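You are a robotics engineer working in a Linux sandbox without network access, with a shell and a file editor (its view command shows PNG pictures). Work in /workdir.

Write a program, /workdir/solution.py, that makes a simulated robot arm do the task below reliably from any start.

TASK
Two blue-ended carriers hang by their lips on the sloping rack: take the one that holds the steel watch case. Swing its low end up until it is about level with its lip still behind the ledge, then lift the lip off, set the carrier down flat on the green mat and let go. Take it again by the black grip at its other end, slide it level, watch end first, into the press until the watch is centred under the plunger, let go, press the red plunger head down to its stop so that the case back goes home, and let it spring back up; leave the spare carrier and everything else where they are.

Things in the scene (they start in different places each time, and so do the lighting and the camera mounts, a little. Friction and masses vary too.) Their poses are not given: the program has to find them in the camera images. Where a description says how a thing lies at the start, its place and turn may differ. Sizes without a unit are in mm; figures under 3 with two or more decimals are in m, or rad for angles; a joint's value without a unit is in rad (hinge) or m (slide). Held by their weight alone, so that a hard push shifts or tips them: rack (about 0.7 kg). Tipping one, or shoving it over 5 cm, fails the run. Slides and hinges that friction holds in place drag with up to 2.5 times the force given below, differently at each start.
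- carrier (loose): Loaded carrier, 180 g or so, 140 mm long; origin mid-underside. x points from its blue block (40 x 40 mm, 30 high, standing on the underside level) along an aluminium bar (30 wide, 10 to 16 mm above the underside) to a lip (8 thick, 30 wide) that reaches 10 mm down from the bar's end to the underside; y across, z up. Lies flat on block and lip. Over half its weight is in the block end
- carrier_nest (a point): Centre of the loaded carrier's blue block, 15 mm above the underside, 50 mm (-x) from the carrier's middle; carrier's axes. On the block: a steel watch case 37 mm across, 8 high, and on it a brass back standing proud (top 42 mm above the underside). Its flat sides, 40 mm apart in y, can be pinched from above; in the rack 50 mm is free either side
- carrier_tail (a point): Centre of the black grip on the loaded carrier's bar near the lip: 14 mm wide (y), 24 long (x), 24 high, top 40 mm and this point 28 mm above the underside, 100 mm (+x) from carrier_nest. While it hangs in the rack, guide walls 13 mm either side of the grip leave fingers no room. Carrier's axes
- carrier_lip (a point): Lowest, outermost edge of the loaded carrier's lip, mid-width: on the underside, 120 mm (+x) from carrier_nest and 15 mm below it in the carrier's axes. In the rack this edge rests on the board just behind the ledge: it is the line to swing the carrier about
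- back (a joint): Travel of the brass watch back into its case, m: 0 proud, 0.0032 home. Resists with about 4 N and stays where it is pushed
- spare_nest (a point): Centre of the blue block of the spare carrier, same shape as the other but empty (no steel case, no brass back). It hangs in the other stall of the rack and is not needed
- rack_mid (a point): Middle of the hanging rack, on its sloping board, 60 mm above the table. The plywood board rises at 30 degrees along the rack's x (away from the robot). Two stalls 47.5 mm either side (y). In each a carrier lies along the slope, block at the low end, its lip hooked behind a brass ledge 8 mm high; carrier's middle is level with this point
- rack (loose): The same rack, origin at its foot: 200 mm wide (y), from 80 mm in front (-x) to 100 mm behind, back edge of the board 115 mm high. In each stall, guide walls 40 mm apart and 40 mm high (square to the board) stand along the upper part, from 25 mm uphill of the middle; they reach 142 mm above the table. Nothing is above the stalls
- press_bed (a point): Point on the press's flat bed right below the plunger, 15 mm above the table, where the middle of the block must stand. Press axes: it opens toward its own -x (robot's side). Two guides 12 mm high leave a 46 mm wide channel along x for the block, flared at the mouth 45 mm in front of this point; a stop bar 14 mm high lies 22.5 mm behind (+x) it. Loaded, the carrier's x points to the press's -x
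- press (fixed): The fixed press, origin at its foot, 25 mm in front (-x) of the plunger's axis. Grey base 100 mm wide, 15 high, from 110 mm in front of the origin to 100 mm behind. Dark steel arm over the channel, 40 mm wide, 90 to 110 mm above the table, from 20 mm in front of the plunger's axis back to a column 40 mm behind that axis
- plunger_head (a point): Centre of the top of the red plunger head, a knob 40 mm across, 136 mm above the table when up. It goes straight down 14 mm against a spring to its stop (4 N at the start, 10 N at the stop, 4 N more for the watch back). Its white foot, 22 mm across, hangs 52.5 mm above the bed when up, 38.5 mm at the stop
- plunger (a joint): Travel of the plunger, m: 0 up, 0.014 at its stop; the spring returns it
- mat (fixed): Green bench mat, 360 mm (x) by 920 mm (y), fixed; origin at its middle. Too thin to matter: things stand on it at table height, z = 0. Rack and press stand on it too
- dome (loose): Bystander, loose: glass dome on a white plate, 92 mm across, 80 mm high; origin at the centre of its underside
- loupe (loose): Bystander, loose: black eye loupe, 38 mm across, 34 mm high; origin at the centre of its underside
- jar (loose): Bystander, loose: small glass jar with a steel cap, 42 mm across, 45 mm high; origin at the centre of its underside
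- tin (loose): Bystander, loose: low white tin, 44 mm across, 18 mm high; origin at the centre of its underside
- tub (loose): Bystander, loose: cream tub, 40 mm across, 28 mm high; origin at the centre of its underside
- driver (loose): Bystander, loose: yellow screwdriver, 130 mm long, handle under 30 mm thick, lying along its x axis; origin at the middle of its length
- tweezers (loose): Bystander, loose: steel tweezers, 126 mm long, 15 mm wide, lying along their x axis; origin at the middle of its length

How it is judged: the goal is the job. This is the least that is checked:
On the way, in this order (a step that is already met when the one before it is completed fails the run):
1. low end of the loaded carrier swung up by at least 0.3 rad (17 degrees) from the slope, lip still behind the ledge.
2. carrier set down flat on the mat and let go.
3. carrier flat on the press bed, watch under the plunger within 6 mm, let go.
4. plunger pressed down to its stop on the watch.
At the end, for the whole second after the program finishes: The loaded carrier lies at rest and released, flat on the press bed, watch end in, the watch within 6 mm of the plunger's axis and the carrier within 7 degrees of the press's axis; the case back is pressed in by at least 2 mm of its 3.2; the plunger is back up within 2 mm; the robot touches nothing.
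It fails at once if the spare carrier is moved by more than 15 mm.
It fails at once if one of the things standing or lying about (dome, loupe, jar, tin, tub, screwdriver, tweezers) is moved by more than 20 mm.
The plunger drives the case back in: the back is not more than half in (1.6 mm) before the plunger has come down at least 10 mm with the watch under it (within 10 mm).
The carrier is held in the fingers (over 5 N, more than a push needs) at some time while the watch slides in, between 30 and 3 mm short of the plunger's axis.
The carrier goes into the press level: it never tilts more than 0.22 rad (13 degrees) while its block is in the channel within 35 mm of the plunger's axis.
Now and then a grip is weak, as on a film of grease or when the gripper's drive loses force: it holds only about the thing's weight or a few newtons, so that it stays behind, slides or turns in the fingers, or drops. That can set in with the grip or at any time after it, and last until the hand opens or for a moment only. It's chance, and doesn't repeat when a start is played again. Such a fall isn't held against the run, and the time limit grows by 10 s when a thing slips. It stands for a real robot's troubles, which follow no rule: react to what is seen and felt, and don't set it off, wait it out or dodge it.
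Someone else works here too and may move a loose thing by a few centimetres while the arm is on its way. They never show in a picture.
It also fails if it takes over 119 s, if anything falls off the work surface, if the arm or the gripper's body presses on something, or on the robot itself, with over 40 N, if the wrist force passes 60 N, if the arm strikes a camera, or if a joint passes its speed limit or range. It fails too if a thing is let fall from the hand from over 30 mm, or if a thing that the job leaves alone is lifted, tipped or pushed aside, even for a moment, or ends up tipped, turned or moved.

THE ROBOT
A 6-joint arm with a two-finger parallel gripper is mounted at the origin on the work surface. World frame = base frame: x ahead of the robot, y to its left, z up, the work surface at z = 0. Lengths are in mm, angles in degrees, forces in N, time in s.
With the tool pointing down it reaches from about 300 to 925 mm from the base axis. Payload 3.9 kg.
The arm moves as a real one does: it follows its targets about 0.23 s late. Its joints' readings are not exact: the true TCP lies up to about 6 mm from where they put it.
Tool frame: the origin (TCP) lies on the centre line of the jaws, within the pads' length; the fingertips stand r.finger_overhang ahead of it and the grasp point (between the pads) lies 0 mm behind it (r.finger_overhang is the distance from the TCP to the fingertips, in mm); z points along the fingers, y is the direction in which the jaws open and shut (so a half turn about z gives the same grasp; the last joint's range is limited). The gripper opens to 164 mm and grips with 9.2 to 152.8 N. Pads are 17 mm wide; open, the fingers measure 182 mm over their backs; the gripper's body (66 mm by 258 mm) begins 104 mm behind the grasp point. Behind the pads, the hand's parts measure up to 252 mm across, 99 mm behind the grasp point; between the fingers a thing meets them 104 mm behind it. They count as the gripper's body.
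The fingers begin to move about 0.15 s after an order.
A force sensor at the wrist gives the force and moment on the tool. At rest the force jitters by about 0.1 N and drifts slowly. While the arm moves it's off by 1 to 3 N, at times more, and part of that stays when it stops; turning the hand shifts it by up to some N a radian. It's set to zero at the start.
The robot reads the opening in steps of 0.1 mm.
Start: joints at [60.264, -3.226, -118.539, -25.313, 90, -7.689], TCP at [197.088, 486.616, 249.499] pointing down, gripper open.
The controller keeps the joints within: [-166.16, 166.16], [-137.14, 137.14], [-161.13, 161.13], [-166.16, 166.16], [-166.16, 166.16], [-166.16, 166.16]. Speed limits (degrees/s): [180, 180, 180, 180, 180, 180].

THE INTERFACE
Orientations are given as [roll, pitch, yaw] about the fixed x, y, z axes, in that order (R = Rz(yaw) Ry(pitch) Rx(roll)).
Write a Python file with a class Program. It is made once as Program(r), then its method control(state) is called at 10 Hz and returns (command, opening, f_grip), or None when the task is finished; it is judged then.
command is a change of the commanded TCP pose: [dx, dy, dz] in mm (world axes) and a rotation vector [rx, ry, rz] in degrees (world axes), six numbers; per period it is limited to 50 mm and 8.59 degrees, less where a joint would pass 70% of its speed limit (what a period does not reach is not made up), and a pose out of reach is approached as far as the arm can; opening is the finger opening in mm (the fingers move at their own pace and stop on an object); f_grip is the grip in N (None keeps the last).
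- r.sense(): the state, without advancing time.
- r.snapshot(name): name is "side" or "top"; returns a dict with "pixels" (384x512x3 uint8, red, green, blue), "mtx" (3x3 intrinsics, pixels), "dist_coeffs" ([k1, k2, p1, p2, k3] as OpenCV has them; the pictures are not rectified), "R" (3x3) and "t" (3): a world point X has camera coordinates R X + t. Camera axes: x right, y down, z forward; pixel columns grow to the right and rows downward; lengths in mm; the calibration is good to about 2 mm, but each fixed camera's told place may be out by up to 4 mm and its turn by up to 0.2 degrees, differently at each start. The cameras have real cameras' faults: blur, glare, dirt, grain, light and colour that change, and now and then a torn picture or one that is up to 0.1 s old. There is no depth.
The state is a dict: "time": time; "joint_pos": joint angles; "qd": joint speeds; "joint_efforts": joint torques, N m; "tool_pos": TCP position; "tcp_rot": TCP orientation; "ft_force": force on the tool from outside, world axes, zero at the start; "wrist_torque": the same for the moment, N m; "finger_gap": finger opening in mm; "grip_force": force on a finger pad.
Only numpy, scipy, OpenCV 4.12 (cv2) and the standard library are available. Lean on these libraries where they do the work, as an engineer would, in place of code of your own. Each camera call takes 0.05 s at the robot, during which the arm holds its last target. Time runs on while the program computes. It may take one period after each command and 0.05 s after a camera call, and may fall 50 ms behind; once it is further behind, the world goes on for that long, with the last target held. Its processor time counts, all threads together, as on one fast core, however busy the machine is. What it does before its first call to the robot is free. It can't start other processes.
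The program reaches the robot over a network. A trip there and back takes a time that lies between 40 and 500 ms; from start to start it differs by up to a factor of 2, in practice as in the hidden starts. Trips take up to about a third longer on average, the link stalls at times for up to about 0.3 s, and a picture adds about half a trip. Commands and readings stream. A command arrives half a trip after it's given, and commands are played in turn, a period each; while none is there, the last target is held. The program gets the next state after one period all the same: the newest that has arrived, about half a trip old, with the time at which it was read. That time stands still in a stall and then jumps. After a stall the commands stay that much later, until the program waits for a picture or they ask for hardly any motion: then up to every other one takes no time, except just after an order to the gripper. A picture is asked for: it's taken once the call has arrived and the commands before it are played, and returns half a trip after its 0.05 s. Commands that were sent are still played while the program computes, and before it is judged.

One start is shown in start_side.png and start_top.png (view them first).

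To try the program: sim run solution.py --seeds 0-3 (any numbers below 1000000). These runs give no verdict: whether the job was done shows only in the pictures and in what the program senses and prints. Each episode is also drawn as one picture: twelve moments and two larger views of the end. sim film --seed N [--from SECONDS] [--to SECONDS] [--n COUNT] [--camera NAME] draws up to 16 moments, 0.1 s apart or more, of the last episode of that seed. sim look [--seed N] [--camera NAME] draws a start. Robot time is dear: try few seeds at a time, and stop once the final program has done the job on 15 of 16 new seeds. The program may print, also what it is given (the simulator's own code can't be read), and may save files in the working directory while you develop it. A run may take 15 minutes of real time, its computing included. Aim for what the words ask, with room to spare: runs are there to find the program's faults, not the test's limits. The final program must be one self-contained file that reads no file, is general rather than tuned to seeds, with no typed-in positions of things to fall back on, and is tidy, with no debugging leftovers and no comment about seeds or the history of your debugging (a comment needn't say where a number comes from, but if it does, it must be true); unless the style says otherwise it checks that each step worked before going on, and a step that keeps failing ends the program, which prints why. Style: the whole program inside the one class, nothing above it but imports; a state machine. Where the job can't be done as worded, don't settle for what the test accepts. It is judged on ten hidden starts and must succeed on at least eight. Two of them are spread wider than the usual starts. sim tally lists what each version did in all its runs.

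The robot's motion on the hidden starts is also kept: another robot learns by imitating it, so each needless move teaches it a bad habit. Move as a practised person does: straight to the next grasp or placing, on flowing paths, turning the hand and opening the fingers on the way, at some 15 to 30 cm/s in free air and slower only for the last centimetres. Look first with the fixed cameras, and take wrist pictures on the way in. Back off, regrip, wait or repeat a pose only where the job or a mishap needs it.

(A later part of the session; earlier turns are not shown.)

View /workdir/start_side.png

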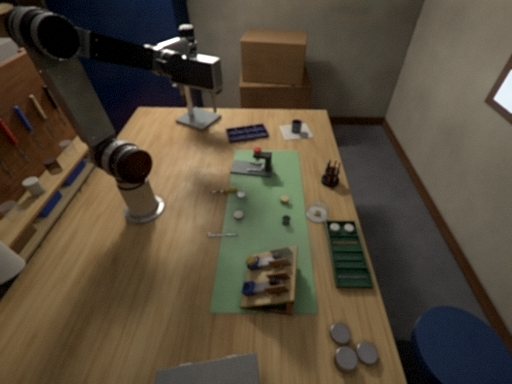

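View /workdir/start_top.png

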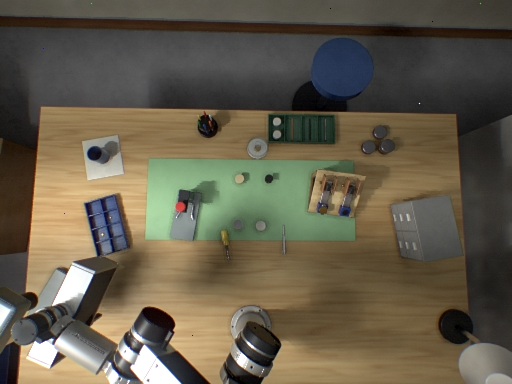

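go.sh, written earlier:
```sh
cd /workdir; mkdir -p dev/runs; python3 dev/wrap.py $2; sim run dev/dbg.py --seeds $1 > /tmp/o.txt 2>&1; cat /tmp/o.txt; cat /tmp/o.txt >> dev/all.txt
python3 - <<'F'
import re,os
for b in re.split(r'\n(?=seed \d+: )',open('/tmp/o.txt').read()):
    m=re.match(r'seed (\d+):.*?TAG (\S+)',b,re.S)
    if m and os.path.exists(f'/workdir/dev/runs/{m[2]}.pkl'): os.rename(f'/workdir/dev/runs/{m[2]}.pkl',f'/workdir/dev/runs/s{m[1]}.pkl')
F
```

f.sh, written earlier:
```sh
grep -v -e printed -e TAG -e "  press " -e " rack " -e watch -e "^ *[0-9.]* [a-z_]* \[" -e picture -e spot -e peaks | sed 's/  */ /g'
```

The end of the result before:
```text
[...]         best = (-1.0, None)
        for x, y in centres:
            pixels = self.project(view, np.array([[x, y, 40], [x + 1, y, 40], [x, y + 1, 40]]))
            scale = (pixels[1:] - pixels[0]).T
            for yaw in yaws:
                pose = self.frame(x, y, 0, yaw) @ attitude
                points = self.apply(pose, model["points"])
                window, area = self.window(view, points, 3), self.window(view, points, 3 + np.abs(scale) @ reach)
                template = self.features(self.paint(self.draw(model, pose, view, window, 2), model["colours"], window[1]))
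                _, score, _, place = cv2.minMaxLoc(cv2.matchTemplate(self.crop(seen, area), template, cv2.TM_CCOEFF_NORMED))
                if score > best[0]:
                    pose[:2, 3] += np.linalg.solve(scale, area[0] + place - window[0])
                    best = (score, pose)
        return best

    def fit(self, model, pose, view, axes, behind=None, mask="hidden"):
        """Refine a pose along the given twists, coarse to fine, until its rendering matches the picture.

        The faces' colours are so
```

```bash
cd /workdir && sed -n 1015,1070p solution.py; cat dev/wrap.py dev/go.sh dev/f.sh dev/tr.py dev/pics.py dev/lib.py; ls dev dev/runs pics | head -100; grep -n -A40 "106" /tmp/o.txt | head -120
```

```bash
cd /workdir && cat dev/inj.py; sim tally | tail -30
```

```text
        visible = 1 - self.crop(view[mask], window).astype(np.float32)
        behind = np.ones_like(picture) if behind is None else self.crop(behind["image"], window) + 10
        pixel = np.arange(count).reshape(shape).repeat(fine, 0).repeat(fine, 1)

        def soften(image, sigma):
            return cv2.GaussianBlur(image, (0, 0), sigma).reshape(count, -1)

        def by_hue(difference):
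            return difference - 0.85 * hue * np.sum(difference * hue, axis=1, keepdims=True)

        level = soften(picture.mean(2), 4)[:, 0] + 25
        areas, greys = np.zeros(len(model["colours"])), model["colours"].mean(1, keepdims=True)
        for blur in (2.0, 1.4, 1.0, 0.8, 0.8):
            labels = self.draw(model, pose, view, window, fine)
            used = np.union1d([0], np.flatnonzero(np.bincount(labels.ravel())))
            cover = np.bincount((pixel * len(used) + np.searchsorted(used, np.arange(256))[labels]).ravel(),
                                minlength=count * len(used))
            cover = cover.astype(np.float32).reshape(*shape, -1) / fine ** 2
            inside = (cover[..., 0] < 1).astype(np.uint8)
            around = (visible * (1 - cv2.dilate(inside, np.ones((3, 3)))))[..., None] + 1e-5
            ground = behind * (soften(picture * around, 1.5) / soften(behind * around, 1.5)).reshape(picture.shape)
            counted = (cv2.dilate(inside, np.ones((5, 5))).ravel() > 0) & (soften(visible, blur)[:, 0] > 0.9)
            if counted.sum() < 30:
                return dict(pose=pose, error=np.inf, colours=model["colours"], areas=areas)
            target = soften(picture, np.sqrt(blur ** 2 - 0.25))
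            hue = target / (np.linalg.norm(target, axis=1, keepdims=True) + 1)
            faces, bare = soften(cover, blur)[:, 1:], target - soften(cover[..., :1] * ground, blur)
            colours = np.c_[model["colours"], np.arange(len(model["colours"])) == 0].astype(np.float32)
            colours[0, :3] = 0
            weight, prior = counted / level ** 2, 5e-5
            for _ in range(2):
                inverse = np.linalg.inv((faces.T * weight) @ faces + prior * np.eye(len(used) - 1))
                colours[used[1:], :3] = inverse @ ((faces.T * weight) @ bare + prior * greys[used[1:]])
                rest = by_hue(bare - faces @ colours[used[1:], :3])
                error = np.linalg.norm(rest, axis=1) / level
                weight = counted / level ** 2 / (1 + (error / (2 * np.median(error[counted]) + 1e-4)) ** 2)
            slopes = []
            for axis in axes:
                ahead, back = (self.paint(self.draw(model, self.nudge(pose, sign * axis), view, window, fine), colours, size)
                               for sign in (1, -1))
                change = (ahead - back) / 2
                slope = soften(change[..., :3] + change[..., 3:] * ground, blur)
                slopes.append(by_hue(slope - faces @ (inverse @ ((faces.T * weight) @ slope))).ravel())
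            noise = np.mean(error[counted] ** 2) + 1e-6
            weighted = np.array(slopes) * weight.repeat(3) / noise
            step = np.linalg.solve(weighted @ np.transpose(slopes) + 0.2 * np.eye(len(axes)), weighted @ rest.ravel())
            pose = self.nudge(pose, np.clip(1.4 * step, -4, 4) @ axes)
        areas[used[1:]] = counted @ faces
        return dict(pose=pose, error=np.sqrt(noise), colours=colours[:, :3], areas=areas)
# builds dev/dbg.py = solution.py + logging subclass (+ optional extra)
import sys
s=open('/workdir/solution.py').read().replace('class Program:','class Base:')
s+='''
import pickle, time
class Tap:
    def __init__(s,r,p): s.r=r;s.p=p;s.finger_overhang=r.finger_overhang
    def sense(s): return s.r.sense()
    def snapshot(s,c):
        d=s.r.snapshot(c); p=s.p
        if not p.pics: p.tag='%.3f'%d['t'][0]; print('TAG',p.tag)
        p.pics.append(dict(cam=c,shot=d,st=s.r.sense(),state=p.state,vars={k:np.copy(v) for k,v in vars(p).items() if k in('rack','press','side','carrier','grasp','bias','trail','spot')})); p.save(); return d
class Program(Base):
    def __init__(s,r):
        s.log=[];s.pics=[];s.last=None
        np.set_printoptions(precision=1,suppress=True,linewidth=200)
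        super().__init__(Tap(r,s))
    def save(s): pickle.dump(dict(log=s.log,pics=s.pics),open('/workdir/dev/runs/%s.pkl'%s.tag,'wb'))
    def note(s,*v):
        f=lambda a: str(s.flatten(a,0)) if np.shape(a)==(4,4) else ('%.3g'%a if isinstance(a,(float,np.floating)) else str(a))
        print('   ',*map(f,v))
    def control(s,st):
        t=time.process_time()
        out=super().control(st)
        if s.state!=s.last: print('%.1f'%st['time'],s.state,s.sent); s.last=s.state
        s.log.append(dict(st=st,sent=s.sent.copy(),state=s.state,op=s.opening,grip=s.grip,bias=s.bias.copy(),wm=(s.unladen-s.wrist_moment())*np.sign(s.grasp[0,0]) if s.unladen is not None else None))
        if out is None:
            pk={}
            for l in s.log: pk[l['state']]=max(pk.get(l['state'],0),int(np.linalg.norm(l['st']['ft_force'])))
            print('PEAK',pk);print('WM',[int(100*l['wm']) for l in s.log if l['wm'] is not None])
        if out is None or len(s.log)%10==0: s.save()
        return out
'''
if len(sys.argv)>1: s+=open(sys.argv[1]).read()
open('/workdir/dev/dbg.py','w').write(s)
cd /workdir; mkdir -p dev/runs; python3 dev/wrap.py $2; sim run dev/dbg.py --seeds $1 > /tmp/o.txt 2>&1; cat /tmp/o.txt; cat /tmp/o.txt >> dev/all.txt
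python3 - <<'F'
import re,os
for b in re.split(r'\n(?=seed \d+: )',open('/tmp/o.txt').read()):
    m=re.match(r'seed (\d+):.*?TAG (\S+)',b,re.S)
    if m and os.path.exists(f'/workdir/dev/runs/{m[2]}.pkl'): os.rename(f'/workdir/dev/runs/{m[2]}.pkl',f'/workdir/dev/runs/s{m[1]}.pkl')
F
grep -v -e printed -e TAG -e "  press " -e " rack " -e watch -e "^ *[0-9.]* [a-z_]* \[" -e picture -e spot -e peaks | sed 's/  */ /g'
import sys,pickle,numpy as np
from scipy.spatial.transform import Rotation as Ro
np.set_printoptions(precision=2,suppress=True,linewidth=200,floatmode='fixed')
d=pickle.load(open(f'/workdir/dev/runs/s{sys.argv[1]}.pkl','rb'));a,b=map(float,sys.argv[2:4])
for l in d['log']:
    st=l['st']
    if a<=st['time']<=b:
        R=Ro.from_euler('xyz',st['tcp_rot'],degrees=True).as_matrix();Y=Ro.from_euler('z',-st['tcp_rot'][2],degrees=True).as_matrix()
        T=st['wrist_torque']-2.34*np.cross(R[:,2],[0,0,-1])
        print('%.2f %-6s'%(st['time'],l['state'][:6]),'%.1f'%l['sent'][2],'%.1f %.1f %.2f'%tuple(st['tool_pos']),'F',Y@st['ft_force'],'T',Y@T,'%.1f %.0f'%(st['finger_gap'],st['grip_force']))
import sys,pickle,numpy as np,cv2
rows=[]
for s in sys.argv[1:]:
    d=pickle.load(open(f'/workdir/dev/runs/s{s}.pkl','rb'));T=[]
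    for p in d['pics'][1:]:
        sh=p['shot'];u=sh['mtx']@(sh['R']@p['st']['tool_pos']+sh['t']);u=(u[:2]/u[2]).astype(int);h=48
        im=cv2.resize(cv2.getRectSubPix(sh['pixels'],(2*h,2*h),(float(u[0])+.5,float(u[1])+.5))[...,::-1],(384,384),interpolation=cv2.INTER_CUBIC)
        cv2.putText(im,f"{s} {p['state']} {p['st']['time']:.1f}",(4,14),0,.5,(0,255,255));T.append(im)
    while len(T)%5: T.append(T[0]*0)
    rows+=[np.hstack(T[i:i+5]) for i in range(0,len(T),5)]
cv2.imwrite('/tmp/a.png',np.vstack(rows))
import sys,pickle,time;sys.path.insert(0,'/workdir')
from solution import *
np.set_printoptions(precision=1,suppress=True,linewidth=200)
class R:
    finger_overhang=11.
    def sense(s): return s.p['st']
    def snapshot(s,c): return s.p['shot']
P=Program(R())
import os
def load(s): return pickle.load(open(f'/workdir/dev/{os.environ.get("RD","runs")}/s{s}.pkl','rb'))
def view(p,bias=True):
    P.r.p=p; P.bias=p['vars']['bias'].copy() if bias else np.zeros(2); v=P.look(p['cam']); v['told']=P.frame(*P.reading()); v['vars']=p['vars']; v['state']=p['state']; v['cam']=p['cam']; return v
dev:
all.txt
dbg.py
dry.py
f.sh
fk.py
go.sh
init.pkl
inj.py
lib.py
look
pics.py
probe1.pkl
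probe1.py
probe1log.pkl
probe2.py
runs
runs1
start
t1.py
t10.py
t11.py
t12.py
t2.py
t3.py
t4.py
t5.py
t6.py
t7.py
t8.py
t9.py
tr.py
v1.py
vis.py
wrap.py

dev/runs:
s0.pkl
s1.pkl
s100.pkl
s101.pkl
s102.pkl
s103.pkl
s104.pkl
s105.pkl
s106.pkl
s107.pkl
s2.pkl
s3.pkl
s4.pkl
s5.pkl
s6.pkl
s7.pkl
s8.pkl

pics:
film_15_0.png
film_1_0.png
film_23_1.png
film_23_2.png
film_23_3.png
film_23_4.png
film_23_5.png
film_23_6.png
film_23_7.png
film_23_8.png
film_27_0.png
film_27_1.png
film_27_2.png
film_27_3.png
film_2_0.png
film_30_0.png
film_30_1.png
film_30_2.png
film_33_4.png
film_33_5.png
film_33_6.png
film_41_100.png
film_41_101.png
film_41_102.png
film_41_103.png
film_41_104.png
film_41_105.png
film_41_106.png
film_41_107.png
look_1.png
look_11.png
look_12.png
look_13.png
look_14.png
look_15.png
look_16.png
look_17.png
look_18.png
look_19.png
look_2.png
look_20.png
look_21.png
look_22.png
look_23.png
226:seed 106: ran (53.08 s, 0.78 s of it while the program computed)
227-  peaks (forces smoothed over 0.04 s; joint_speed as a share of its limit): {'wrist_N': 34.04, 'joint_speed': 0.41}
228-  printed:
229-    TAG 18.431
230-        survey 0.578 0.888 -17.2 45.9
231-    0.0 reach_rack [199.1 484.8 247.9  67.4  -0.2]
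232-        hand [-0.9 -3.1] [-0.9 -3.1] 0.11 [-0.1  0.6  0.7  0.1 -0. ]
233-        rack 0.716 [580.7 329.    0.   -1.4  -0. ] [580.7 329.    0.   -1.4  -0. ]
234-    3.2 take_block [490.6 280.6  99.4  -1.4 -30. ]
235-        spot 3.28 [ 530.  -110.     0.  -101.4   -0. ] -101
236-    6.0 unhook [531.1 282.7  60.4  -1.4 -29.7]
237-    8.0 lay_down [500.2 280.8 162.8  -2.    0. ]
238-    8.5 s, lay_down: the carrier has slipped in the fingers
239-    8.5 recover [498.4 186.1 169.5 -25.7   0. ]
240-    9.8 find_carrier [500.8 155.7 164.  -32.4   0. ]
241-        rack 0.684 [580.7 329.    0.   -1.4  -0. ] [580.7 329.    0.   -1.4  -0. ]
242-        watch 0.178 0.983
243-        watch 0.18 0.97
244-        watch 0.193 0.974
245-        found [537.3 271.2  35.8   3.  -29.9]
246-    11.5 reach_rack [470.6 -92.5 199.3 -11.4  -0.2]
247-        hand [ 1.6 -1.7] [ 0.6 -4.8] 0.0968 [ 0.2  0.   0.6 -0.  -0. ]
248-        rack 0.68 [580.7 329.    0.   -1.4  -0. ] [580.7 329.    0.   -1.4  -0. ]
249-    14.5 take_block [492.9 270.7  99.3  -1.4 -30. ]
250-        spot 3.24 [ 530.  -110.     0.  -101.4   -0. ] -101
251-    17.1 unhook [530.8 271.4  60.4  -1.4 -29.7]
252-    19.1 lay_down [499.9 269.4 162.5  -2.1   0. ]
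253-        down 2.09 -0.9
254-    22.7 reach_tail [ 528.4 -117.8   24.7 -101.4    0. ]
255-        hand [-1.1  1.6] [-0.5 -3.1] 0.035 [ 0.2  0.6  0.5  0.  -0.1]
256-        watch 0.0301 0.668
257-        carrier [ 526.4 -114.3    0.   -93.9   -0. ] [ 530.  -110.     0.  -101.4   -0. ]
258-    24.2 take_tail [ 510.  -207.    65.1 -100.8    0. ]
259-    27.8 reach_press [ 518.5 -216.1   83.2  -94.6    0. ]
260-    28.1 s, reach_press: the grip has weakened
261-    28.1 recover [ 500.2 -247.5  110.4 -107.1    0. ]
262-        spot 1.11 [ 510.  -210.     0.  -144.8   -0. ] -145
263-    29.2 lay_down_hanging [ 488.8 -267.   128.7 -114.8    0. ]
264-        down 1.75 -0.9
265-    34.4 reach_tail [ 428.3 -267.6   35.4 -144.8    0. ]
266-        hand [-1.2 -0.7] [-1.7 -3.8] 0.0322 [ 0.1  0.4  0.3  0.  -0.1]
--
324:seed 106 drawn, picture: /workdir/pics/film_41_106.png
325-seed 107 drawn, picture: /workdir/pics/film_41_107.png
326-8 run
```

```text

PLAN={'-9.539':('unhook',14,99,'drop'),'9.530':('lay_down',9,99,'drop'),'-22.066':('take_tail',14,14,'weak'),'2.788':('reach_press',3,99,'drop'),
      '2.420':('reach_press',0,3,'weak'),'-2.956':('lay_down',2,3,'weak'),'-18.406':('slide_in',3,99,'drop'),'-2.273':('unhook',0,0,'none')}
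Logged=Program
class Program(Logged):
    n=0;phase=0
    def control(s,st):
        out=super().control(st)
        if out is None: return None
        state,at,dur,kind=PLAN[s.tag]
        if s.phase==0 and s.state==state:
            s.n+=1
            if s.n>at and s.held: s.phase=1;s.n=0;s.w=s.held;print('INJECT',kind,st['time'])
        if s.phase==1:
            s.n+=1
            if s.n>dur or s.opening>0: s.phase=2
            elif kind=='drop' and s.n<5: return out[0],s.w+3,9.2
            elif kind=='weak': return out[0],s.w+0.1,9.2
        return out
version 1, dev/probe1.py: 1 runs, on seeds 0; peak wrist force 61 N, highest fall 0 mm, largest shift of a thing to be left alone 0 mm
version 2, dev/probe1.py: 1 runs, on seeds 0; peak wrist force 30 N, highest fall 0 mm, largest shift of a thing to be left alone 0 mm
version 3, dev/probe2.py: 12 runs, on seeds 0-11; peak wrist force 0 N, highest fall 0 mm, largest shift of a thing to be left alone 0 mm
version 4, dev/dbg.py: 1 runs, on seeds 0; peak wrist force 34 N, highest fall 0 mm, largest shift of a thing to be left alone 16 mm
version 5, dev/dbg.py: 8 runs, on seeds 1-8; peak wrist force 35 N, highest fall 0 mm, largest shift of a thing to be left alone 1 mm
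version 6, dev/dbg.py: 4 runs, on seeds 0-3; peak wrist force 60 N, highest fall 78 mm, largest shift of a thing to be left alone 46 mm
version 7, dev/dbg.py: 3 runs, on seeds 0-2; peak wrist force 36 N, highest fall 80 mm, largest shift of a thing to be left alone 39 mm
version 8, dev/dbg.py: 3 runs, on seeds 4-6; peak wrist force 61 N, highest fall 3 mm, largest shift of a thing to be left alone 0 mm
version 9, dev/dbg.py: 8 runs, on seeds 100-107; peak wrist force 38 N, highest fall 13 mm, largest shift of a thing to be left alone 3 mm
The program as it stands hasn't run.
```

```bash
cd /workdir && python3 dev/tr.py 106 4.5 9; python3 dev/tr.py 106 15.5 20.5; python3 dev/tr.py 106 27 29.5; python3 dev/pics.py 106; sim film --seed 106 --from 5 --to 9 --n 12; grep -E "hand|carrier|held|seed .*ran" /tmp/o.txt
```

View /tmp/a.png

```text
4.60 take_b 69.6 494.0 284.0 98.73 F [-0.09 -0.27  0.11] T [-0.03  0.05 -0.00] 76.0 0
4.67 take_b 64.9 496.6 284.3 97.14 F [-0.29 -0.85  0.50] T [-0.02  0.06  0.01] 76.0 0
4.80 take_b 61.7 502.8 284.9 93.09 F [-0.39 -0.45  0.09] T [-0.01  0.06  0.00] 76.0 0
4.89 take_b 60.2 508.2 285.4 89.33 F [0.21 0.61 0.60] T [-0.00  0.03  0.01] 76.0 0
5.01 take_b 59.8 514.5 285.8 84.21 F [ 0.83 -0.20  1.22] T [-0.02  0.02 -0.00] 76.0 0
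5.11 take_b 59.8 519.3 286.1 79.41 F [ 0.87 -0.24  0.05] T [0.00 0.02 0.01] 76.0 0
5.21 take_b 59.8 523.4 286.2 74.18 F [ 0.78 -0.02 -0.09] T [-0.01  0.03  0.01] 76.0 0
5.30 take_b 59.8 526.5 286.2 69.66 F [-0.01  0.10  0.58] T [-0.01  0.04  0.01] 76.0 0
5.33 take_b 59.8 527.2 286.2 68.57 F [ 0.68 -0.23  0.50] T [-0.01  0.03  0.00] 76.0 0
5.42 take_b 59.8 529.5 286.2 64.88 F [ 0.45 -0.39 -0.21] T [-0.00  0.04  0.01] 76.0 0
5.58 take_b 59.8 531.5 286.2 61.67 F [ 0.07 -0.41  0.15] T [-0.01  0.03  0.01] 76.0 0
5.68 take_b 59.8 532.0 286.2 60.89 F [ 0.29 -0.30  0.30] T [-0.01  0.03  0.01] 70.9 0
5.81 take_b 59.8 532.2 286.2 60.52 F [ 0.25 -0.10  0.51] T [-0.01  0.03  0.00] 53.8 0
5.89 take_b 59.8 532.2 286.3 60.36 F [-0.11  0.38  0.66] T [0.14 0.11 0.10] 41.5 0
5.99 unhook 60.4 532.3 286.3 60.38 F [-2.43 -1.27  2.62] T [-0.19  0.40 -0.10] 40.2 22
6.09 unhook 62.2 532.2 286.4 60.35 F [-0.59  1.81  0.64] T [0.29 0.17 0.37] 39.8 21
6.21 unhook 65.9 532.3 286.4 60.34 F [-1.12 -0.06  2.27] T [0.03 0.15 0.23] 39.8 22
6.31 unhook 70.8 532.3 286.4 60.33 F [-1.18 -0.14  2.47] T [0.02 0.13 0.22] 39.8 22
6.37 unhook 76.3 532.3 286.4 60.33 F [-0.97 -0.15  2.40] T [-0.00  0.10  0.22] 39.8 22
6.51 unhook 81.9 532.4 286.4 60.30 F [-0.59  1.70  2.22] T [ 0.49 -0.02  0.51] 39.8 22
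6.60 unhook 87.5 532.3 286.1 60.26 F [ 1.82  1.96 -0.07] T [ 0.44 -0.29  0.50] 39.8 22
6.70 unhook 93.1 531.8 286.0 60.98 F [ 0.77  1.26 -1.34] T [0.37 0.02 0.44] 39.8 22
6.81 unhook 98.7 531.1 286.2 63.27 F [-0.12  1.82 -1.03] T [0.34 0.37 0.38] 39.8 22
6.91 unhook 104.3 530.5 286.3 66.75 F [-1.14  1.16 -1.28] T [0.31 0.41 0.36] 39.8 22
6.97 unhook 109.9 530.2 286.4 69.30 F [-0.22  1.25 -1.55] T [0.31 0.39 0.32] 39.8 22
7.07 unhook 115.0 529.7 286.5 74.17 F [-0.48  0.90 -1.50] T [0.31 0.34 0.29] 39.8 22
7.16 unhook 119.2 529.2 286.6 78.92 F [-0.88  0.49 -1.63] T [0.31 0.33 0.27] 39.8 22
7.30 unhook 122.7 528.6 286.6 86.51 F [-0.56  1.46 -1.31] T [0.35 0.30 0.26] 39.8 22
7.40 unhook 126.5 528.4 286.6 92.01 F [ 0.31  1.56 -0.90] T [0.36 0.27 0.25] 39.8 22
7.50 unhook 131.7 528.5 286.6 97.56 F [ 0.77  2.13 -0.81] T [0.39 0.25 0.24] 39.8 22
7.61 unhook 137.9 528.7 286.6 103.56 F [-0.69  1.45 -0.68] T [0.43 0.22 0.25] 39.8 22
7.70 unhook 144.6 529.0 286.5 108.57 F [ 0.50  1.92 -0.65] T [0.44 0.12 0.22] 39.8 22
7.79 unhook 150.9 529.4 286.3 113.33 F [ 1.62  0.91 -1.55] T [ 0.45 -0.04  0.23] 39.8 22
7.85 unhook 157.0 529.6 286.2 116.13 F [ 0.70  1.48 -1.14] T [ 0.47 -0.12  0.21] 39.8 22
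8.00 lay_do 162.8 529.6 286.0 122.16 F [ 0.87  1.48 -2.03] T [ 0.48 -0.14  0.22] 39.8 22
8.09 lay_do 167.7 529.5 286.0 126.23 F [ 1.02  1.55 -2.11] T [ 0.51 -0.12  0.21] 39.8 22
8.21 lay_do 171.0 529.0 286.0 132.72 F [ 1.85  1.54 -2.07] T [ 0.51 -0.28  0.20] 39.8 22
8.29 lay_do 172.4 527.8 285.9 138.00 F [ 2.50  2.43 -1.95] T [ 0.71 -0.27  0.19] 39.8 22
8.39 lay_do 171.7 524.6 286.0 144.93 F [ 1.74  0.70 -1.54] T [ 0.29 -0.25  0.12] 39.7 22
8.49 recove 169.5 518.8 286.2 151.71 F [ 0.77 -0.29  0.23] T [-0.04 -0.05  0.02] 36.2 13
8.60 recove 166.5 510.3 285.0 158.01 F [-0.08 -0.61 -0.63] T [ 0.06  0.01 -0.00] 8.4 0
8.71 recove 164.5 502.3 280.5 163.69 F [0.15 2.21 0.16] T [0.14 0.07 0.00] 0.8 0
8.80 recove 163.6 498.1 271.3 167.64 F [-0.23  1.13  0.28] T [0.12 0.07 0.01] 0.5 0
8.89 recove 163.6 496.5 256.9 170.49 F [-0.20  1.00 -0.06] T [0.10 0.05 0.00] 0.5 0
8.99 recove 163.6 496.8 236.8 171.82 F [-0.38  1.38  0.46] T [ 0.03 -0.00  0.01] 0.5 0
15.54 take_b 89.2 491.6 275.8 100.39 F [ 0.25 -0.32  0.23] T [-0.01  0.04  0.01] 76.0 0
15.63 take_b 83.4 491.6 275.8 100.36 F [ 0.27 -0.29  0.31] T [-0.02  0.03  0.00] 76.0 0
15.72 take_b 77.1 491.7 275.8 100.33 F [ 0.04 -0.31  0.35] T [-0.01  0.04  0.00] 76.0 0
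15.84 take_b 70.9 492.4 276.2 99.82 F [-0.31 -0.31  0.41] T [-0.00  0.05  0.01] 76.0 0
15.94 take_b 65.6 494.6 276.2 98.46 F [-0.27 -0.44  0.89] T [-0.03  0.05  0.01] 76.0 0
15.97 take_b 61.9 495.7 276.3 97.69 F [-0.17 -0.32  0.51] T [-0.02  0.05  0.00] 76.0 0
16.05 take_b 60.3 498.9 276.4 95.40 F [ 0.28 -0.30  0.85] T [-0.01  0.05  0.00] 76.0 0
16.24 take_b 59.8 510.0 276.6 86.60 F [0.27 0.05 0.84] T [-0.01  0.02  0.00] 76.0 0
16.32 take_b 59.8 514.9 276.6 81.92 F [ 0.59 -0.95 -0.56] T [-0.02  0.03  0.00] 76.0 0
16.43 take_b 59.8 520.0 276.6 75.99 F [ 0.56 -0.61  0.28] T [-0.02  0.02  0.02] 76.0 0
16.50 take_b 59.8 523.1 276.6 71.77 F [ 0.44 -0.17  0.50] T [-0.02  0.02  0.01] 76.0 0
16.62 take_b 59.8 526.7 276.5 66.38 F [ 0.05 -0.13 -0.09] T [-0.00  0.04 -0.00] 76.0 0
16.73 take_b 59.8 528.8 276.5 62.98 F [ 0.30 -0.20  0.04] T [-0.00  0.03  0.01] 76.0 0
16.84 take_b 59.8 529.8 276.5 61.36 F [-0.06 -0.31  0.11] T [-0.02  0.04 -0.01] 75.8 0
16.94 take_b 59.8 530.2 276.5 60.78 F [ 0.16 -0.09  0.28] T [-0.00  0.04  0.00] 65.6 0
17.04 take_b 59.8 530.4 276.5 60.54 F [-0.13  0.00  0.34] T [-0.03  0.03 -0.00] 51.4 0
17.11 unhook 60.4 530.5 276.8 60.52 F [ 3.53 -1.29  0.67] T [ 0.14 -0.56  0.36] 41.8 23
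17.18 unhook 62.2 530.5 276.9 60.52 F [-0.20  1.24  1.46] T [ 0.23 -0.05  0.22] 41.6 21
17.31 unhook 65.9 530.5 276.9 60.49 F [-0.69  1.16  2.57] T [ 0.22 -0.10  0.22] 41.6 21
17.44 unhook 70.8 530.5 276.9 60.48 F [-0.79  1.14  3.58] T [ 0.22 -0.18  0.22] 41.6 21
17.51 unhook 76.3 530.5 276.9 60.49 F [-0.99  1.54  3.85] T [ 0.31 -0.20  0.26] 41.6 21
17.64 unhook 81.9 530.5 276.8 60.49 F [-1.47  3.68  4.91] T [ 0.85 -0.22  0.58] 41.6 21
17.73 unhook 87.5 530.5 276.7 60.50 F [1.92 3.51 2.19] T [ 0.81 -0.60  0.61] 41.6 21
17.84 unhook 93.1 529.8 276.2 61.02 F [ 1.81  2.25 -1.11] T [ 0.48 -0.20  0.37] 41.6 21
17.92 unhook 98.7 529.4 276.2 62.54 F [ 0.46  1.42 -1.11] T [0.44 0.11 0.34] 41.6 21
18.04 unhook 104.3 528.6 276.4 66.45 F [-1.43  1.83 -1.16] T [0.33 0.45 0.29] 41.6 21
18.14 unhook 109.9 528.0 276.5 70.92 F [-1.28  1.34 -1.16] T [0.36 0.42 0.28] 41.6 21
18.24 unhook 115.0 527.4 276.7 75.91 F [-0.99  1.33 -0.65] T [0.41 0.40 0.28] 41.6 21
18.31 unhook 119.2 527.0 276.8 79.40 F [-0.76  2.45 -0.76] T [0.49 0.39 0.32] 41.6 21
18.43 unhook 122.7 526.4 276.7 85.36 F [-0.79  2.05 -1.70] T [0.50 0.27 0.25] 41.6 21
18.51 unhook 126.5 526.2 276.7 89.02 F [-0.77  1.50 -1.38] T [0.47 0.29 0.21] 41.6 21
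18.57 unhook 131.7 526.1 276.7 92.44 F [-1.55  0.98 -0.68] T [0.43 0.32 0.17] 41.6 21
18.68 unhook 137.9 526.2 276.6 97.80 F [-1.15  1.26 -1.21] T [0.40 0.32 0.17] 41.6 21
18.84 unhook 144.6 526.8 276.6 107.01 F [-0.49  1.77 -0.31] T [0.49 0.18 0.13] 41.6 21
18.94 unhook 150.9 527.2 276.5 112.25 F [-0.60  2.04 -0.43] T [0.57 0.09 0.16] 41.6 21
19.04 unhook 157.0 527.4 276.4 116.91 F [ 0.49  2.06 -0.54] T [0.64 0.04 0.16] 41.6 21
19.10 lay_do 162.5 527.4 276.3 119.34 F [ 0.74  1.83 -1.14] T [0.63 0.03 0.16] 41.6 21
19.10 lay_do 166.7 527.4 276.3 119.34 F [ 0.74  1.83 -1.14] T [0.63 0.03 0.16] 41.6 21
19.32 lay_do 169.0 527.2 275.7 130.17 F [ 0.53 -0.04 -2.30] T [-0.03 -0.03  0.00] 41.6 21
19.43 lay_do 169.3 526.0 275.7 137.05 F [ 1.30 -0.47 -1.46] T [-0.05 -0.07 -0.00] 41.6 21
19.52 lay_do 167.2 523.5 275.7 142.66 F [ 0.97 -0.42 -2.80] T [-0.05  0.01  0.01] 41.6 21
19.63 lay_do 162.5 517.9 276.5 150.81 F [ 0.98 -1.09 -2.10] T [ 0.01 -0.04  0.02] 41.6 21
19.73 lay_do 155.8 510.2 275.9 156.44 F [-0.04 -0.26 -1.48] T [0.08 0.05 0.02] 41.6 21
19.83 lay_do 148.0 502.5 272.9 161.52 F [ 0.55  1.15 -1.64] T [0.18 0.12 0.02] 41.6 21
19.93 lay_do 140.1 497.1 264.4 165.63 F [-0.74  1.46 -1.20] T [0.18 0.13 0.00] 41.6 21
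20.03 lay_do 132.5 494.8 249.6 168.11 F [-1.51  1.66 -2.00] T [0.13 0.12 0.04] 41.6 21
20.12 lay_do 125.1 494.7 233.1 168.54 F [-0.16  0.01 -1.71] T [0.07 0.09 0.03] 41.6 21
20.22 lay_do 117.9 496.0 210.2 167.08 F [-0.29 -0.32 -2.02] T [0.02 0.05 0.00] 41.6 21
20.31 lay_do 111.1 498.1 187.9 163.90 F [ 0.05  1.30 -2.49] T [ 0.00  0.03 -0.00] 41.6 21
20.42 lay_do 104.5 500.8 160.9 157.98 F [ 0.45  0.62 -2.08] T [-0.00  0.01  0.00] 41.6 21
27.11 take_t 58.4 520.6 -210.7 35.24 F [ 0.45 -1.38  5.28] T [-0.30  0.09  0.05] 13.6 60
27.21 take_t 63.8 520.4 -210.6 35.26 F [0.90 0.64 0.13] T [ 0.22 -0.11 -0.04] 13.6 60
27.30 take_t 68.8 519.5 -210.1 36.04 F [ 0.63  0.11 -1.76] T [ 0.01 -0.18  0.00] 13.6 60
27.40 take_t 73.0 519.0 -209.9 38.91 F [ 1.17  0.20 -1.71] T [-0.02 -0.13 -0.00] 13.6 60
27.48 take_t 76.1 519.4 -210.0 42.81 F [ 0.82  0.13 -1.52] T [ 0.03 -0.17  0.00] 13.6 60
27.61 take_t 78.5 520.0 -210.4 49.50 F [ 0.82  0.50 -1.29] T [ 0.02 -0.15  0.01] 13.6 60
27.65 take_t 80.3 520.1 -210.4 51.73 F [ 1.43 -0.06 -1.23] T [ 0.03 -0.17  0.00] 13.6 60
27.75 reach_ 83.2 520.2 -210.5 57.04 F [ 0.67  0.56 -1.16] T [ 0.02 -0.16  0.01] 13.6 60
27.85 reach_ 88.8 520.3 -210.6 62.27 F [ 1.17  0.39 -1.95] T [ 0.01 -0.16  0.01] 13.6 60
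27.93 reach_ 98.9 520.4 -210.6 66.46 F [ 1.58  0.27 -1.39] T [ 0.03 -0.18  0.01] 13.6 60
28.12 recove 110.4 520.5 -210.6 73.96 F [ 0.12  0.22 -0.49] T [ 0.18  0.06 -0.05] 13.9 18
28.21 recove 120.3 520.3 -210.8 76.53 F [-0.08  0.03 -1.43] T [ 0.03 -0.10 -0.00] 13.6 60
28.28 recove 125.3 520.2 -210.9 78.40 F [ 0.55  0.57 -1.79] T [ 0.05 -0.14  0.01] 13.6 60
28.40 recove 127.0 519.4 -212.1 81.60 F [ 1.31  0.36 -2.07] T [ 0.04 -0.09  0.02] 13.6 60
28.50 recove 127.0 517.1 -215.9 85.95 F [ 0.50  0.59 -2.33] T [ 0.08 -0.02  0.01] 13.6 60
28.59 recove 127.0 513.2 -222.9 92.42 F [ 0.18  0.18 -2.35] T [ 0.07 -0.05  0.01] 13.6 60
28.70 recove 127.0 506.8 -234.5 102.40 F [-0.70  1.31 -0.39] T [ 0.04 -0.13  0.00] 13.6 60
28.77 recove 127.0 502.0 -243.0 109.69 F [ 0.33  0.81 -1.84] T [ 0.01 -0.22 -0.01] 13.6 60
28.88 recove 127.0 496.7 -252.4 117.85 F [ 2.26  0.59 -1.10] T [ 0.02 -0.27 -0.02] 13.6 60
29.01 recove 127.0 492.2 -259.7 124.10 F [ 1.51  0.68 -0.91] T [ 0.02 -0.25 -0.00] 13.6 60
29.11 recove 127.0 490.6 -261.9 125.96 F [ 1.02  0.66 -1.26] T [ 0.04 -0.19 -0.01] 13.6 60
29.18 lay_do 128.7 490.0 -262.6 126.53 F [ 0.53  0.60 -1.35] T [ 0.03 -0.16 -0.00] 13.6 60
29.28 lay_do 133.9 489.7 -263.1 126.99 F [ 0.53  0.67 -1.47] T [ 0.03 -0.17 -0.01] 13.6 60
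29.40 lay_do 144.4 489.6 -263.3 127.18 F [ 0.60  0.30 -1.45] T [ 0.04 -0.15 -0.00] 13.6 60
picture: /workdir/pics/part_1_106.png
seed 100: ran (35.64 s, 0.56 s of it while the program computed)
        hand [-2.1 -7.3] [-2.1 -7.3] 0.101 [-0.1  0.5  0.9  0.1 -0. ]
        hand [0.7 0.9] [-1.5 -6.5] 0.0328 [ 0.3  0.7  0.5  0.  -0.1]
        carrier [ 509.8 -128.5    0.  -114.1   -0. ] [ 510.  -130.     0.  -113.2   -0. ]
        hand [-0.7 -0.9] [-2.2 -7.4] 0.0334 [ 0.1  0.4  0.2  0.  -0.1]
        carrier [ 509.8 -128.4    0.  -113.4   -0. ] [ 509.8 -128.5    0.  -113.2   -0. ]
        hand [-3.3  1.4] [-5.4 -6. ] 0.0451 [-0.   0.3  0.8  0.  -0.1]
        held [ 511.5 -387.3   32.  -165.8   -0. ] [ 511.2 -385.    32.  -165.8   -0. ]
seed 101: ran (33.02 s, 0.53 s of it while the program computed)
        hand [-2.7  1.2] [-2.7  1.2] 0.0452 [ 0.1  1.   0.6  0.1 -0.1]
        hand [ 2.3 -4. ] [-0.3 -2.8] 0.0253 [ 0.1 -0.3  0.7  0.   0.1]
        carrier [493.   24.8   0.   72.4  -0. ] [490.   30.    0.   72.5  -0. ]
        hand [-0.2  0.3] [-0.6 -2.5] 0.0685 [ 0.   0.4  0.7  0.  -0.1]
        held [447.3 380.7  32.  175.6  -0. ] [447.6 381.2  32.  175.6  -0. ]
seed 102: ran (30.75 s, 0.49 s of it while the program computed)
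        hand [-0.4  1.5] [-0.4  1.5] 0.0465 [-0.1  0.5  0.7  0.1 -0. ]
        hand [3.9 1.1] [3.5 2.6] 0.0146 [ 0.3  0.8  0.5  0.  -0.1]
        carrier [503.1 -38.    0.  -95.1  -0. ] [500.  -40.    0.  -96.1  -0. ]
        hand [-4.3 -1.5] [-0.8  1.2] 0.0506 [ 0.   0.4  0.7  0.  -0.1]
        held [ 443.  -358.4   32.  -178.1   -0. ] [ 440.6 -358.    32.  -178.1   -0. ]
seed 103: ran (33.26 s, 0.4 s of it while the program computed)
        hand [-2.2  8.1] [-2.2  8.1] 0.0327 [-0.2  1.5  0.7  0.3 -0.1]
        hand [ 4.  -5.2] [1.7 2.9] 0.0382 [ 0.3  0.2  0.7  0.  -0.1]
        carrier [512.4  75.8   0.   90.7  -0. ] [510.   80.    0.   90.4  -0. ]
        hand [-2.5  3.4] [-0.8  6.3] 0.0595 [-0.8  0.3  1.6  0.  -0.1]
        held [ 454.2  268.4   32.  -174.    -0. ] [ 456.2  269.2   32.  -174.    -0. ]
seed 104: ran (47.13 s, 1.77 s of it while the program computed)
        hand [-4.3 -1.6] [-4.3 -1.6] 0.0708 [ 0.1  0.5  0.6  0.  -0.1]
        hand [0.5 0.7] [-3.8 -0.8] 0.0246 [ 0.3  0.7  0.6  0.  -0.1]
        carrier [519.4  29.6   0.  -89.3  -0. ] [520.   30.    0.  -90.3  -0. ]
    20.6 s, put_back: the carrier was not felt to touch down
    21.9 find_carrier [518.8 -70.4  30.  -90.3   0. ]
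        hand [-0.2 -0. ] [-4.  -0.8] 0.0291 [ 0.2  0.6  0.6 -0.  -0.1]
        carrier [525.8  26.8   0.  -85.5  -0. ] [525.6  26.8   0.  -85.   -0. ]
        hand [-1.2  0.4] [-5.3 -0.5] 0.0509 [-0.4  0.5  0.9 -0.  -0.1]
        held [ 494.8 -171.4   32.   176.5   -0. ] [ 496.9 -170.6   32.   176.5   -0. ]
    PEAK {'reach_rack': 3, 'take_block': 1, 'unhook': 4, 'lay_down': 8, 'reach_tail': 14, 'take_tail': 4, 'recover': 7, 'put_back': 2, 'find_carrier': 7, 'reach_press': 3, 'slide_in': 9, 'check_seat': 11, 'push_plunger': 38, 'done': 3}
seed 105: ran (31.37 s, 0.54 s of it while the program computed)
        hand [1.5 3.9] [1.5 3.9] 0.0414 [-0.1  0.7  0.8  0.1 -0. ]
        hand [0.3 0.1] [1.9 4. ] 0.0208 [ 0.2  1.1  0.5  0.  -0.1]
        carrier [539.9  -2.    0.  -89.1  -0. ] [540.    0.    0.  -90.1  -0. ]
        hand [-2.8 -1.2] [-0.9  2.8] 0.049 [-0.1  0.2  1.2 -0.  -0.1]
        held [ 469.1 -200.1   32.  -179.    -0. ] [ 468.8 -200.2   32.  -179.    -0. ]
seed 106: ran (53.08 s, 0.78 s of it while the program computed)
        hand [-0.9 -3.1] [-0.9 -3.1] 0.11 [-0.1  0.6  0.7  0.1 -0. ]
    8.5 s, lay_down: the carrier has slipped in the fingers
    9.8 find_carrier [500.8 155.7 164.  -32.4   0. ]
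        hand [ 1.6 -1.7] [ 0.6 -4.8] 0.0968 [ 0.2  0.   0.6 -0.  -0. ]
        hand [-1.1  1.6] [-0.5 -3.1] 0.035 [ 0.2  0.6  0.5  0.  -0.1]
        carrier [ 526.4 -114.3    0.   -93.9   -0. ] [ 530.  -110.     0.  -101.4   -0. ]
        hand [-1.2 -0.7] [-1.7 -3.8] 0.0322 [ 0.1  0.4  0.3  0.  -0.1]
        carrier [ 510.2 -210.1    0.  -145.5   -0. ] [ 510.  -210.     0.  -144.8   -0. ]
        hand [-3.6  1.4] [-5.2 -2.3] 0.037 [ 0.1  0.3  0.5 -0.  -0.1]
        held [ 526.6 -357.6   32.  -163.5   -0. ] [ 524.8 -355.8   32.  -163.5   -0. ]
    PEAK {'reach_rack': 2, 'take_block': 1, 'unhook': 6, 'lay_down': 10, 'recover': 2, 'find_carrier': 2, 'reach_tail': 21, 'take_tail': 5, 'reach_press': 2, 'lay_down_hanging': 11, 'slide_in': 8, 'check_seat': 10, 'push_plunger': 34, 'done': 5}
seed 107: ran (32.19 s, 0.47 s of it while the program computed)
        hand [-2.3 -4.7] [-2.3 -4.7] 0.0954 [-0.1  0.6  0.7  0.  -0.1]
        hand [-0.2 -0.4] [-2.5 -5.1] 0.0241 [ 0.2  0.6  0.5  0.  -0. ]
        carrier [529.9 -13.3   0.  -92.   -0. ] [530. -10.   0. -93.  -0.]
        hand [-1.7 -0. ] [-4.2 -5.1] 0.0465 [ 0.1  0.3  0.7 -0.  -0.1]
        held [ 456.4 -240.6   32.  -163.3   -0. ] [ 455.8 -241.1   32.  -163.3   -0. ]
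```

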